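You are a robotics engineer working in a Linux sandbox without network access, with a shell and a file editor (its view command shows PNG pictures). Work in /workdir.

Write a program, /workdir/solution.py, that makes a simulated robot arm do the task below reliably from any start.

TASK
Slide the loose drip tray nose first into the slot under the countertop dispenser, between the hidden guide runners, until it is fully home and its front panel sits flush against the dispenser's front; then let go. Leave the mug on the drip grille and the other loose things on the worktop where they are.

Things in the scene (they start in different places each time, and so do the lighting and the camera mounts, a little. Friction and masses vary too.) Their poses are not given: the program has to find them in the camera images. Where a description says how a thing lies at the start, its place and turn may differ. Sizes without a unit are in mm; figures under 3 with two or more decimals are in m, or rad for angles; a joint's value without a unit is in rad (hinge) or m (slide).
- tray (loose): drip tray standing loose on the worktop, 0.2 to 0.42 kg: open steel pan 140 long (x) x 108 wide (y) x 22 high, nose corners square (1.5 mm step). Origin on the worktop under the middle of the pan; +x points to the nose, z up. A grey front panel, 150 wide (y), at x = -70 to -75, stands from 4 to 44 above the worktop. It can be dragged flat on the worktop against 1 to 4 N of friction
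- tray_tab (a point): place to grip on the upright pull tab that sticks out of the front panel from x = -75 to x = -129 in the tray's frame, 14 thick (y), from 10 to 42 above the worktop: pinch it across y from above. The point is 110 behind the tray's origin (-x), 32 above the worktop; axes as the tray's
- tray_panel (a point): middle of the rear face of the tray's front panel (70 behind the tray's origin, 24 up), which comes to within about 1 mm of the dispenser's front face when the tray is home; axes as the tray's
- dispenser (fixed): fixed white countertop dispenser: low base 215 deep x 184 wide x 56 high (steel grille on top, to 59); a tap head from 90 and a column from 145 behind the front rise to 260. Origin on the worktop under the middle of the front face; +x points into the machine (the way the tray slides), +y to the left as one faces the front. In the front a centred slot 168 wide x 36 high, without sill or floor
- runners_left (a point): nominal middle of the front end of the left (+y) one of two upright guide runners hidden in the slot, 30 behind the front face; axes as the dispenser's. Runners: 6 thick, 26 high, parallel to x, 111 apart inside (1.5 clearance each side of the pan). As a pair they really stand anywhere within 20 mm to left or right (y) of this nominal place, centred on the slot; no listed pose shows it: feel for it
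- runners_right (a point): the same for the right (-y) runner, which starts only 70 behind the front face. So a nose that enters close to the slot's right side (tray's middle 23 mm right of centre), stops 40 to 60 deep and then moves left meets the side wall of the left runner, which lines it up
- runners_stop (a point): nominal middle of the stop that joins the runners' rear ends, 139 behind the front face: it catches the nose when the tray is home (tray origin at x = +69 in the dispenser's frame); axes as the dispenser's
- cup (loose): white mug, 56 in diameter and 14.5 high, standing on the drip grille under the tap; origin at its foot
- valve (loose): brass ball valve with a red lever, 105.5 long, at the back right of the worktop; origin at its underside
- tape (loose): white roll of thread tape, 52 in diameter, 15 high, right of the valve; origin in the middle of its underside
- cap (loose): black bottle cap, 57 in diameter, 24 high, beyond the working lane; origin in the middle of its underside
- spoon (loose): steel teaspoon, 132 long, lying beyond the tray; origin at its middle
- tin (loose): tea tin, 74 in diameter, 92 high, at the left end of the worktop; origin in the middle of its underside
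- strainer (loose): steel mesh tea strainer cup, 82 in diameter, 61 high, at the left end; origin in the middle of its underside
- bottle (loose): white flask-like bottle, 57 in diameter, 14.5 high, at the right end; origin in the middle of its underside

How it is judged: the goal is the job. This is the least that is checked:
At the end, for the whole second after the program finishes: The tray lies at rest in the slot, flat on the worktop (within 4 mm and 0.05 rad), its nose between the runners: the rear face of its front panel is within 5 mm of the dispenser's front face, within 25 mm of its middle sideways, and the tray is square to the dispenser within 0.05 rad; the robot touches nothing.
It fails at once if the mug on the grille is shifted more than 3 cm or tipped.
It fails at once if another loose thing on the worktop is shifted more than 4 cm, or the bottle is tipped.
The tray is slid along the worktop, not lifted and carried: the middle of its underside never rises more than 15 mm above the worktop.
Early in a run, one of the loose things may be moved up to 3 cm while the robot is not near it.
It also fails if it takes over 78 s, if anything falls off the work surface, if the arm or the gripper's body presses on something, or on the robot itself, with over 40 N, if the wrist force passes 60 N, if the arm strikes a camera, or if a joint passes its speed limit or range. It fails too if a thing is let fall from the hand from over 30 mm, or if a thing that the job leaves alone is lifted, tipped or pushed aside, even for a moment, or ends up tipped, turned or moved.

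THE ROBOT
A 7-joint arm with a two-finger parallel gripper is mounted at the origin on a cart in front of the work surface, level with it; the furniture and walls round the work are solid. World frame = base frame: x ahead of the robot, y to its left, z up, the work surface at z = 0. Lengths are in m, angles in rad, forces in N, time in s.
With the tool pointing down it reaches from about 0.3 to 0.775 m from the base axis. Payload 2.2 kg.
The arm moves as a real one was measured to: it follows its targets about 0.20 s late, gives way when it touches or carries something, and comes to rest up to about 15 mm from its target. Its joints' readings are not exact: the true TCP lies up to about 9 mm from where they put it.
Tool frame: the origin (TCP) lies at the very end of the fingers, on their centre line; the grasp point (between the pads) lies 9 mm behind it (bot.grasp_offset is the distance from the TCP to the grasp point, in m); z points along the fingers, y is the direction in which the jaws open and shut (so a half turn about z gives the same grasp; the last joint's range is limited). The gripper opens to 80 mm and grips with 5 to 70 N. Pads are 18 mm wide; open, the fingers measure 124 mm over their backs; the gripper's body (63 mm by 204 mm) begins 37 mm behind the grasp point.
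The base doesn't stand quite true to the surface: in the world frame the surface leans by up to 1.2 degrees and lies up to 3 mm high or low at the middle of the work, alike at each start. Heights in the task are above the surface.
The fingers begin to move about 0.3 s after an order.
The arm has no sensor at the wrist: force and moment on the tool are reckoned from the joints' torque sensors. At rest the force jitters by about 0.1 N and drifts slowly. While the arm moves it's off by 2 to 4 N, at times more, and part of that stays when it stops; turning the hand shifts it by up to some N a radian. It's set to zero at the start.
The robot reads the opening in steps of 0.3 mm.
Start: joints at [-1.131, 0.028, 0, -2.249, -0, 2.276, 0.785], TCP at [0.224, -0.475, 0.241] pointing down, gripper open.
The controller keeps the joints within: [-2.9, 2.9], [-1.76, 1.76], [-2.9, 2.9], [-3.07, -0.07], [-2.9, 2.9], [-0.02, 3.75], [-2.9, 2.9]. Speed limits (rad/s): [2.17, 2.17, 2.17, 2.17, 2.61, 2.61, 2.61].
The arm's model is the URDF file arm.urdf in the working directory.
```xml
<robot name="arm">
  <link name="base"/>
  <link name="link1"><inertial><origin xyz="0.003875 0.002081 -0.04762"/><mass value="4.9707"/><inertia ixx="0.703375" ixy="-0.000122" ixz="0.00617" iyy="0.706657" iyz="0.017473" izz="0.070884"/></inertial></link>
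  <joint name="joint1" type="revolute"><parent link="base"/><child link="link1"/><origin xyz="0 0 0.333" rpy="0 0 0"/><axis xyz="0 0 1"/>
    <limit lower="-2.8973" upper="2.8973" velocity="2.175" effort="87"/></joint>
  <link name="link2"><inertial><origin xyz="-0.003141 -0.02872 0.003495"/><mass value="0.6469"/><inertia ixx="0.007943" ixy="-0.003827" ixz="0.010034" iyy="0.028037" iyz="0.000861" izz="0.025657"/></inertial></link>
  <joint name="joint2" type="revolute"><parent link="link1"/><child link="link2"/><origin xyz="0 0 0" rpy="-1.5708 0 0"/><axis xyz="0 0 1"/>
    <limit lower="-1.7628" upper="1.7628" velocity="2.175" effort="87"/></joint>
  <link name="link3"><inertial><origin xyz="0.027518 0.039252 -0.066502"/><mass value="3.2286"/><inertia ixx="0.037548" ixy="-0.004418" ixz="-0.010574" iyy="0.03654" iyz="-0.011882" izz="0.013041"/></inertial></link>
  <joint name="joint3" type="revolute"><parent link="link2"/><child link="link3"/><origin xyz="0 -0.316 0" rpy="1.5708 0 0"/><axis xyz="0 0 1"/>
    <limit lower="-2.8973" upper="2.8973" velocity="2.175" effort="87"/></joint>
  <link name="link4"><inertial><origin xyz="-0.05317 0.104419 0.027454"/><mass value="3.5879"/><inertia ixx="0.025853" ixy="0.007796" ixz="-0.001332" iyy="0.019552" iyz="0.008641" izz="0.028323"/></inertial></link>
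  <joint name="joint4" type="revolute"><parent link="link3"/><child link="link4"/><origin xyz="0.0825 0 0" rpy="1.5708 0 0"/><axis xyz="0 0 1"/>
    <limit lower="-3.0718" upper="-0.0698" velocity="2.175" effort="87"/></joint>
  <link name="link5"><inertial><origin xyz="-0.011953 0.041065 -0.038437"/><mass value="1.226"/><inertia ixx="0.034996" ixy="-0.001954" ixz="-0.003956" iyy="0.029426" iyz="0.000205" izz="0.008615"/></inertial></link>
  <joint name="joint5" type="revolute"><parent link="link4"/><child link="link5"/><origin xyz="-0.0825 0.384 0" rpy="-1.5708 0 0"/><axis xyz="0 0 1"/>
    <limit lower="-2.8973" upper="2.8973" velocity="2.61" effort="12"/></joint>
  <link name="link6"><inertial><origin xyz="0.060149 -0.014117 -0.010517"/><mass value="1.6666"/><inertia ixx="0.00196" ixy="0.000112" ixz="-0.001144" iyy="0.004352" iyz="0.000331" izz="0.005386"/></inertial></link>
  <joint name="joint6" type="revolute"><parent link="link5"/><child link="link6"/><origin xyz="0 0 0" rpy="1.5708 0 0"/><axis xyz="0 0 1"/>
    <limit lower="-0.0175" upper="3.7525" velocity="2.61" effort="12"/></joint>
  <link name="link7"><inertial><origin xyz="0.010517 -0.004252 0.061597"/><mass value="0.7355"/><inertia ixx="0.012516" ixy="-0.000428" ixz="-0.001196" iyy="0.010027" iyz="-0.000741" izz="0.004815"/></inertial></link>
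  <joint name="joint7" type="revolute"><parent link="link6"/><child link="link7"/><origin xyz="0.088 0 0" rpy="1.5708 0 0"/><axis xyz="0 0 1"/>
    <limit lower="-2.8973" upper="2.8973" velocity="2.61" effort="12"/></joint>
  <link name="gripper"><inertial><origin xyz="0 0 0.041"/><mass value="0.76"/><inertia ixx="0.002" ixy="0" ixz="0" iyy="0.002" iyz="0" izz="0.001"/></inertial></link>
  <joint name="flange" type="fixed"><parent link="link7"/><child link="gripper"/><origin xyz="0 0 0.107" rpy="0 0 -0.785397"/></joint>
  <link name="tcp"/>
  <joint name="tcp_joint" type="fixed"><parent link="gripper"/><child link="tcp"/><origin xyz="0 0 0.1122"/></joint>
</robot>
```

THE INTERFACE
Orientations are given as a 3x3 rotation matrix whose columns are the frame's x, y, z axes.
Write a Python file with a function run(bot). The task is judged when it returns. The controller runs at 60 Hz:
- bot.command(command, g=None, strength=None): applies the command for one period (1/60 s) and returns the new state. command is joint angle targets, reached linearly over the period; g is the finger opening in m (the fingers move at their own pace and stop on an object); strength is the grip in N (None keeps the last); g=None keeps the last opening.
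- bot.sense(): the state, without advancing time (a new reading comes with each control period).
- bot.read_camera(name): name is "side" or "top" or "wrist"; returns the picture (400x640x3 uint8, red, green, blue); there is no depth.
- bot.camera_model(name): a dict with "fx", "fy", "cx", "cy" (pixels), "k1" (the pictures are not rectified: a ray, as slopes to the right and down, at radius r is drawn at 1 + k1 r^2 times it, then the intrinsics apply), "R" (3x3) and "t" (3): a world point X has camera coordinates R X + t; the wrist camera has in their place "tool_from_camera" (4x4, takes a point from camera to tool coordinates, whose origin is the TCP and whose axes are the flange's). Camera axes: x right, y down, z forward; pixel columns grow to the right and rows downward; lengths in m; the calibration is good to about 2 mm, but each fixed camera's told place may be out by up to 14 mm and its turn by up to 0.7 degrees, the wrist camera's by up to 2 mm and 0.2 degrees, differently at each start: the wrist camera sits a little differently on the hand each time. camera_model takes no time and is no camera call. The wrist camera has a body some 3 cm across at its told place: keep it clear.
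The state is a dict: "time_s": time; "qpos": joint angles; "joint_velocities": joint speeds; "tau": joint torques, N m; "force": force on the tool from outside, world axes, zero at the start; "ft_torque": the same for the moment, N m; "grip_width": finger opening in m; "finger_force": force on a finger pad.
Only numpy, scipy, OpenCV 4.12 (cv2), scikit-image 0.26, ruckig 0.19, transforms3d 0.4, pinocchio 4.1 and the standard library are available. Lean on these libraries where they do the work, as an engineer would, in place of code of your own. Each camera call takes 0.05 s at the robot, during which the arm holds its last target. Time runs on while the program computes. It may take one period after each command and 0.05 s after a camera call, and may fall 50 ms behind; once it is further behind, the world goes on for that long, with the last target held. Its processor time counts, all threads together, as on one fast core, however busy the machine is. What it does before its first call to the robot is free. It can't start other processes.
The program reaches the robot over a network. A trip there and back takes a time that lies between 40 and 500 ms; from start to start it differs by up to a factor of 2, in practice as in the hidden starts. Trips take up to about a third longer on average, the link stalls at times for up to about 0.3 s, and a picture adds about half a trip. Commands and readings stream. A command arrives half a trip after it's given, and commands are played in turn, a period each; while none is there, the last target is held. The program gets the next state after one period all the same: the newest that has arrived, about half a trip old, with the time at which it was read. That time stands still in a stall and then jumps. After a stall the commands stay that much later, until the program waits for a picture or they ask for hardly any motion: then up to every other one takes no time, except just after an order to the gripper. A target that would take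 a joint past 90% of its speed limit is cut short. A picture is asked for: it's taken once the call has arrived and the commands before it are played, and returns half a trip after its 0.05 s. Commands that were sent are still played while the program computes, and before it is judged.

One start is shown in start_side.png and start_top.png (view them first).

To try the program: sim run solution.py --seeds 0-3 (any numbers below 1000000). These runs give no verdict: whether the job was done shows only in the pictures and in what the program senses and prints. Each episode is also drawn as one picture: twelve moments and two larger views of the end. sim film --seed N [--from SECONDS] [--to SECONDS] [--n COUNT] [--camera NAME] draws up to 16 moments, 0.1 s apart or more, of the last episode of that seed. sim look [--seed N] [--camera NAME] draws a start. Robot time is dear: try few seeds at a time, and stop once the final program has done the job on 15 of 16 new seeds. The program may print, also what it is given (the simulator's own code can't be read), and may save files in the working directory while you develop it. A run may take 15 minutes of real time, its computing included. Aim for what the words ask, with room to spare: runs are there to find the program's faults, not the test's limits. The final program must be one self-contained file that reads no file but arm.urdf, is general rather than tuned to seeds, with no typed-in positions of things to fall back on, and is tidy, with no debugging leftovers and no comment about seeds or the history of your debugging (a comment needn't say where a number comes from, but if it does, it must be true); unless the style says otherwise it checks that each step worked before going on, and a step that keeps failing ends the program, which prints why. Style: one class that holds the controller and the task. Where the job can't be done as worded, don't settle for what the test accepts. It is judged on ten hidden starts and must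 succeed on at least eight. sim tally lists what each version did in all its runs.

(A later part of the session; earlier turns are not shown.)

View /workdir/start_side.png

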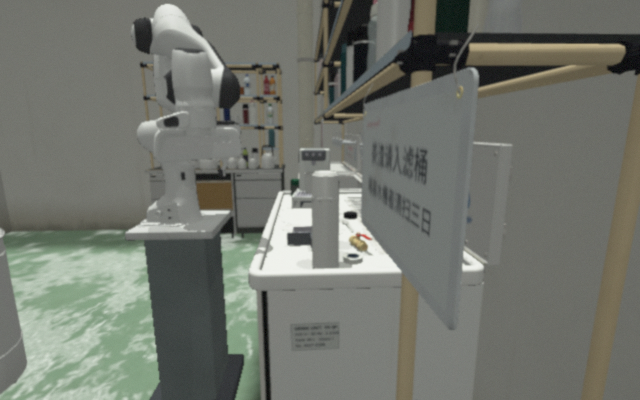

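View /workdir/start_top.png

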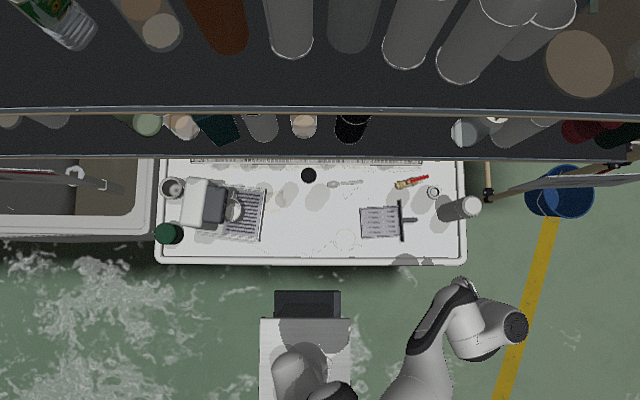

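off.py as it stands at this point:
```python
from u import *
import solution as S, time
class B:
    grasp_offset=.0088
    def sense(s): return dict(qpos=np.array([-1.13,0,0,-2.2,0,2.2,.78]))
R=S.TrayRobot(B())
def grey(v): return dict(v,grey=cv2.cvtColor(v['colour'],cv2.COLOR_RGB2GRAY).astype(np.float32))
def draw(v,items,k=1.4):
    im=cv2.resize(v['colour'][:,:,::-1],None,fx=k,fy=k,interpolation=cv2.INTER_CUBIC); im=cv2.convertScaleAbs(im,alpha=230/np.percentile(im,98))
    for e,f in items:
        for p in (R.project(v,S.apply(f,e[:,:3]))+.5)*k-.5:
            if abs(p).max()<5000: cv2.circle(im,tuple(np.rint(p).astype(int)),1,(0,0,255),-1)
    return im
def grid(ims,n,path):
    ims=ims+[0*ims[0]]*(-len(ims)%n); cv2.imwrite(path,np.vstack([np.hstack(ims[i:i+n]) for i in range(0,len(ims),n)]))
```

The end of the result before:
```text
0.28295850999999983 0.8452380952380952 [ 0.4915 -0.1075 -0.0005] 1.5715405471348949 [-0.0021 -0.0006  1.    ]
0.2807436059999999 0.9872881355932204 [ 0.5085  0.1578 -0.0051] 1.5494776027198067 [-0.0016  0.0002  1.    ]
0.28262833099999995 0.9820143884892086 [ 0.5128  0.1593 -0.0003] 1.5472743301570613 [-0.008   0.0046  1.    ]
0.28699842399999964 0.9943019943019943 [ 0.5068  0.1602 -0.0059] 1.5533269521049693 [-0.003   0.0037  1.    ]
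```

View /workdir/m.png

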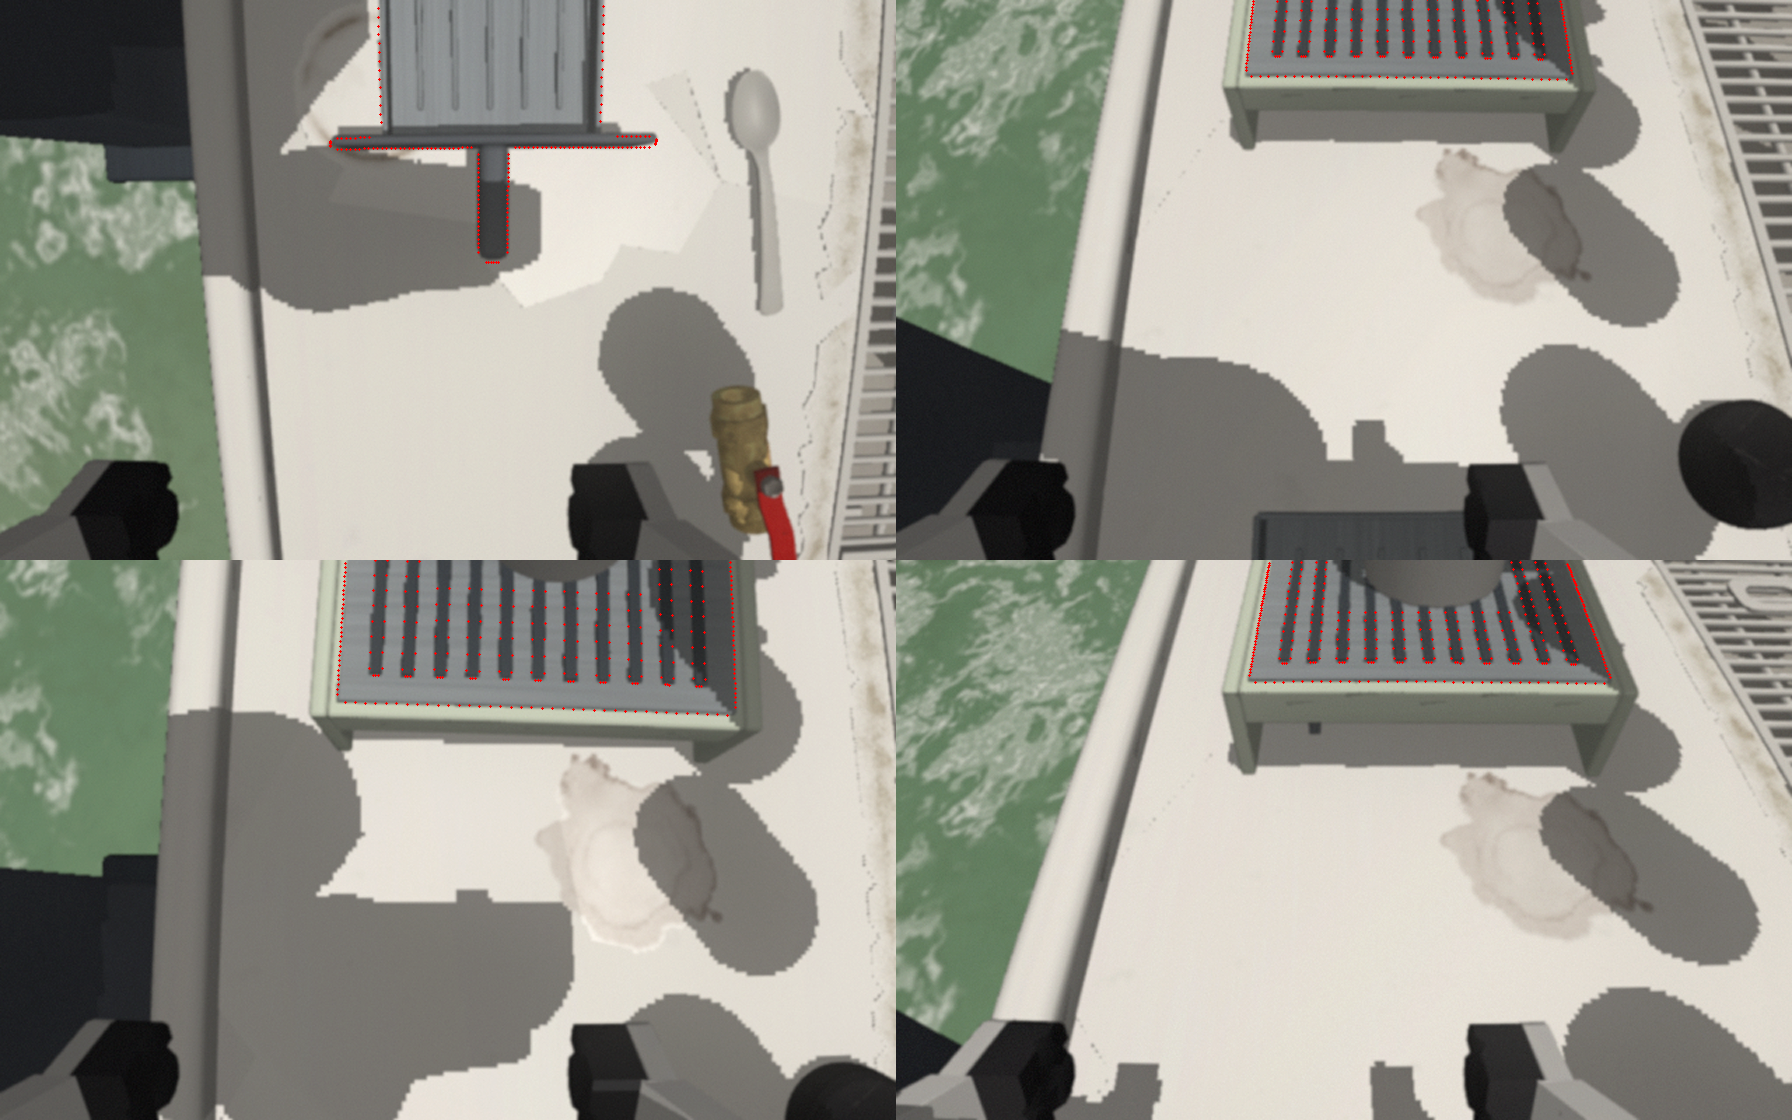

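```bash
cd /workdir && cat solution.py suffix.py > dev.py && sim run dev.py --seeds 1
cat > show.py <<'E'
from off import *
import sys
o=pickle.load(open('d/r_%s.pkl'%sys.argv[1],'rb'));L=o['log'];Dn=np.linalg.inv(o['dispenser'])
grid([draw(v,[(f[2],f[4]) for f in o['fits'] if f[0]==i],1.0) for i,v in enumerate(o['views'])],3,'m.png')
t=np.array([l[0]['time_s'] for l in L]);a,b=(float(sys.argv[2]),float(sys.argv[3])) if len(sys.argv)>2 else (0,99)
L=[l for l,tt in zip(L,t) if a<=tt<=b];t=t[(t>=a)&(t<=b)]
tg=np.array([Dn@l[1] for l in L]);ac=np.array([Dn@l[2] for l in L])
rv=lambda T:np.array([pin.rpy.matrixToRpy(x[:3,:3]) for x in T])
plot([('x tgt/act',t,np.c_[tg[:,0,3],ac[:,0,3]]),('y',t,np.c_[tg[:,1,3],ac[:,1,3]]),('z',t,np.clip(np.c_[tg[:,2,3],ac[:,2,3]],-.02,.04)),('rpy act',t,np.clip(rv(ac),-.08,.08)),
('F',t,np.array([l[0]['force'] for l in L])@o['dispenser'][:3,:3]),('M',t,np.array([l[0]['ft_torque'] for l in L])@o['dispenser'][:3,:3]),('trim',t,np.array([l[3]*[1,1,1,.2,.2,.2] for l in L]))],'m2.png',H=200)
E
```

```text
seed 1: ran (62.42 s, 1.72 s of it while the program computed)
  peaks (forces smoothed over 0.04 s; joint_speed as a share of its limit): {'wrist_N': 17.2, 'joint_speed': 0.36}
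  printed:
    5.1 dispenser [0.97, 0.97, 0.87] [0.5149 0.1582 0.0014] -0.029 d [ 0.0009 -0.0218  0.0014 -0.0291] cpu 0.28
    8.1 tray [0.72, 0.72, 0.74] [ 0.4928 -0.1069  0.0033] 0.004 d [ 0.043  -0.0209  0.0019  0.0332] cpu 0.52
    11.3 tray [0.85, 0.47, 0.82] [ 0.4966 -0.0941  0.0043] 0.003 d [ 0.0038  0.0127  0.001  -0.0014] cpu 0.15
    15.8 fingers 0.0024 err [-0.0014  0.0005 -0.0012  0.0004  0.0012 -0.0002]
    18.9 slide [-0.035  0.     0.07 ] False nose [-0.0555  0.0041  0.005 ] load [3.99 1.6  0.17]
    22.1 fingers 0.0401 err [ 0.0005  0.0001  0.0003  0.0005 -0.0037  0.    ]
    25.9 tray [0.67, 0.74, 0.48] [0.5092 0.0443 0.0031] -0.037 d [-0.0015 -0.008  -0.0002 -0.0087] cpu 0.15
    30.5 fingers 0.0137 err [-0.0015  0.0016  0.0003 -0.0002  0.0013 -0.0014]
    31.7 slide [-0.035 -0.01   0.05 ] False nose [-0.0431 -0.0004 -0.0024] load [6.49 4.05 0.5 ]
    33.7 slide [ 0.    -0.018  0.025] False nose [-0.0081 -0.0177 -0.0027] load [3.54 4.   0.4 ]
    35.2 slide [ 0.018  -0.0245  0.02  ] False nose [ 0.0108 -0.0225 -0.0009] load [5.09 2.86 0.36]
    37.4 slide [ 0.05   -0.0245  0.02  ] False nose [ 0.0431 -0.0236  0.0012] load [3.44 1.54 0.18]
    43.8 slide [0.05  0.045 0.01 ] True nose [ 0.0492  0.0013 -0.0342] load [ 5.77 -5.16 -0.8 ]
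    46.6 slide [0.05   0.0022 0.03  ] False nose [ 0.0499  0.0003 -0.0245] load [ 3.46 -0.12 -0.28]
    52.5 slide [0.174  0.0022 0.025 ] False nose [0.1445 0.0001 0.0045] load [-8.02  2.14  0.12]
    57.1 fingers 0.0401 err [ 0.0014 -0.0015 -0.0005 -0.0006 -0.0006 -0.0062]
    60.5 dispenser [0.98, 0.98, 0.98] [0.5145 0.1597 0.001 ] -0.027 d [-0.0005  0.0015 -0.0004  0.002 ] cpu 0.19
    60.5 tray [0.94, 0.89, 0.89] [ 0.5173  0.2271 -0.0092] -0.026 d [-0.0009 -0.0048 -0.0102  0.0007] cpu 0.18
    [ 0.0674 -0.001  -0.0102] 0.0013522123572145051
    tag 4803 end 60.5
seed 1 drawn, picture: /workdir/pics/film_5_1.png
1 run
```

```bash
cd /workdir && python3 show.py 4803 10 60
```

View /workdir/pics/film_5_1.png

View /workdir/m.png

View /workdir/m2.png

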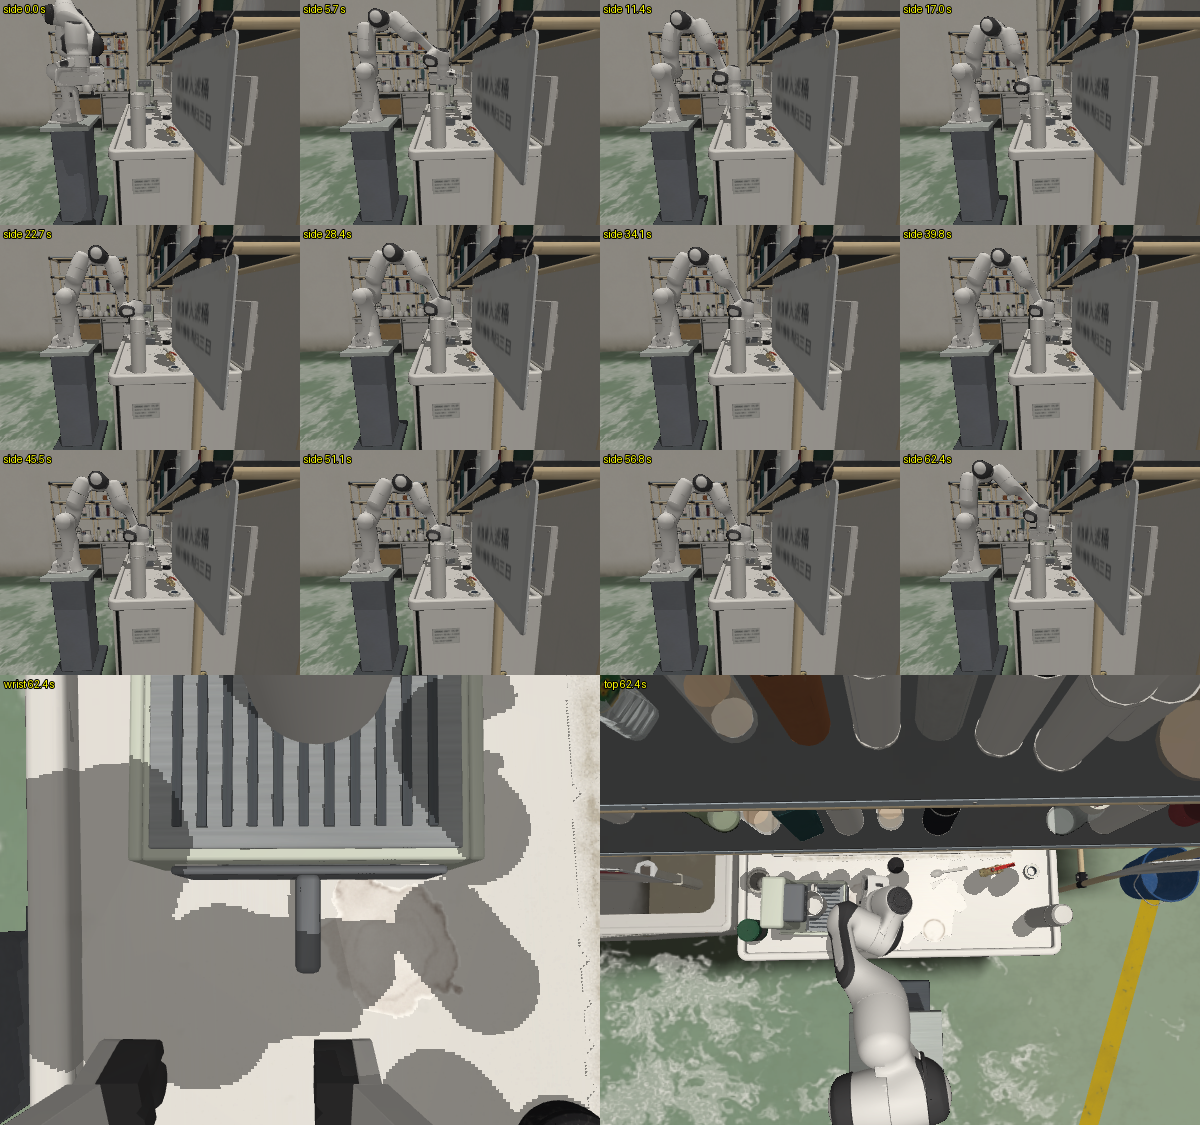

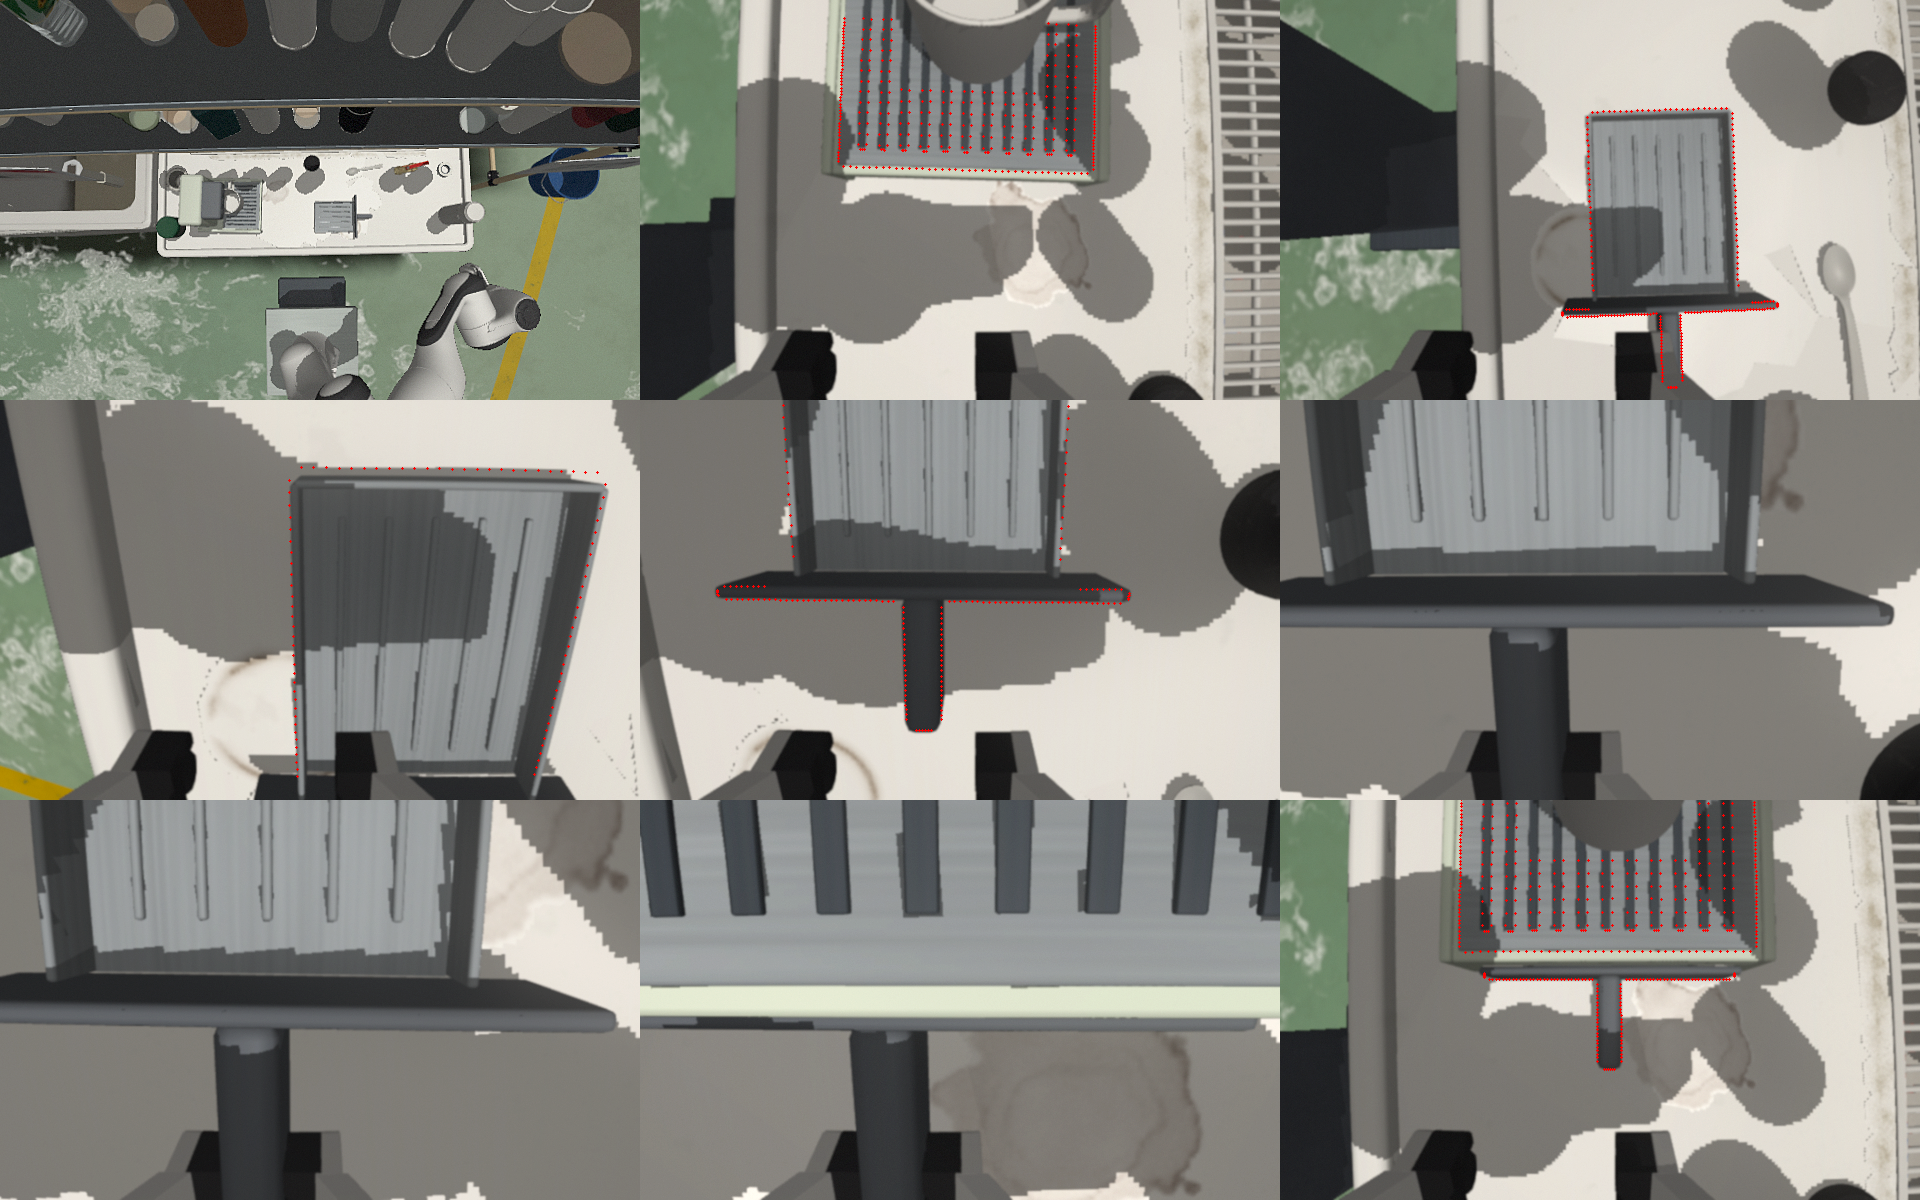

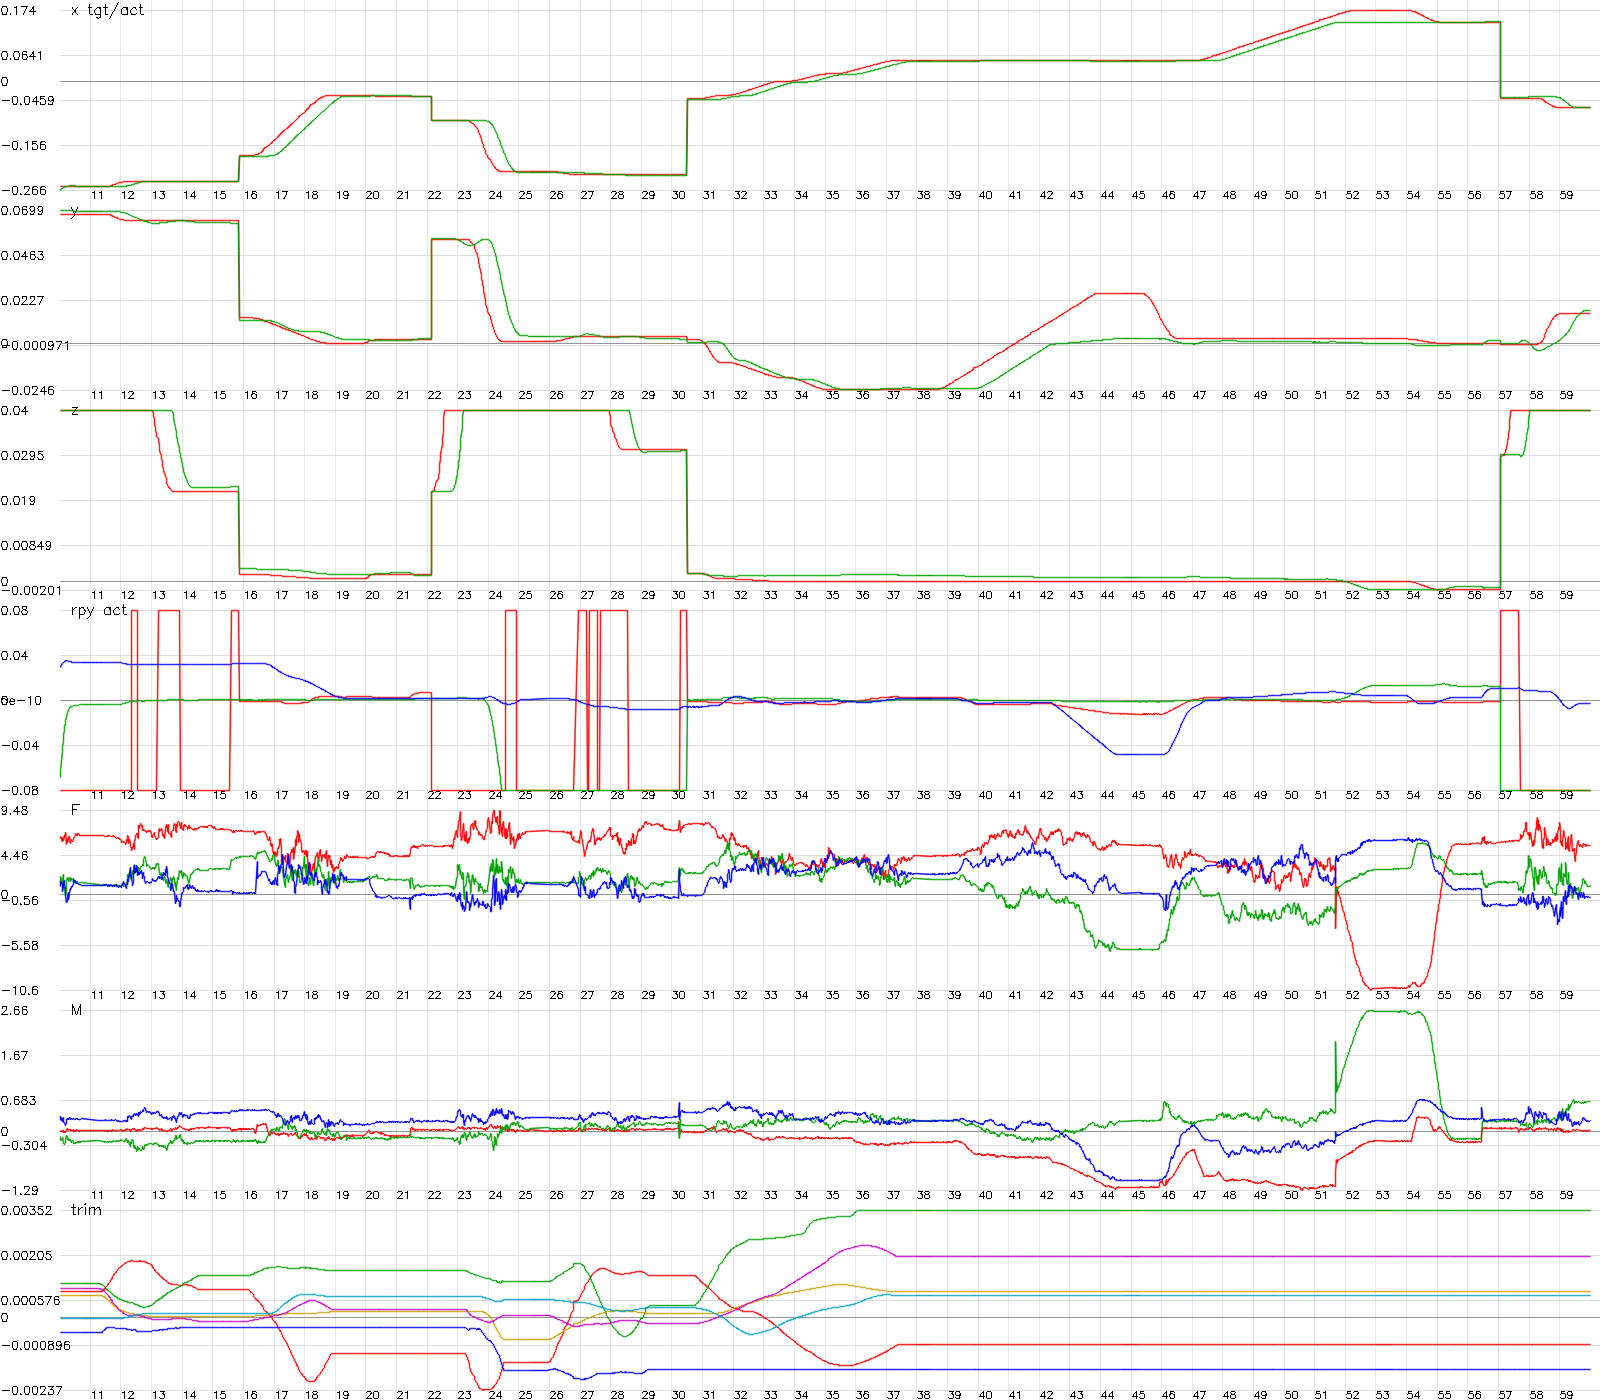

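```bash
cd /workdir && python3 - <<'E'
from off import *
o=pickle.load(open('d/r_4803.pkl','rb'));ims=[]
for i,z,f in [(2,.043,1),(4,.043,3),(8,.043,5),(2,.022,1),(3,.022,1),(4,.022,3)]:
    v=o['views'][i];T=o['fits'][f][4].copy()
    if i==8:T[2,3]=o['fits'][4][4][2,3]
    u,w=np.meshgrid(np.arange(640),np.arange(840));P=np.stack([.075-w/4000,.08-u/4000,0*u+z],-1).reshape(-1,3)
    p=R.project(v,S.apply(T,P)).reshape(840,640,2).astype(np.float32)
    im=cv2.remap(v['colour'][:,:,::-1].copy(),p[...,0],p[...,1],cv2.INTER_CUBIC);im=(255*(im/im.max())**.7).astype(np.uint8)
    e=S.TRAY_EDGES[abs(S.TRAY_EDGES[:,2]-z)<.005][::2]
    for a in e:cv2.circle(im,(round((.08-a[1])*4000),round((.075-a[0])*4000)),1,(0,0,255),-1)
    ims.append(im)
grid(ims,3,'m.png')
E
```

View /workdir/m.png

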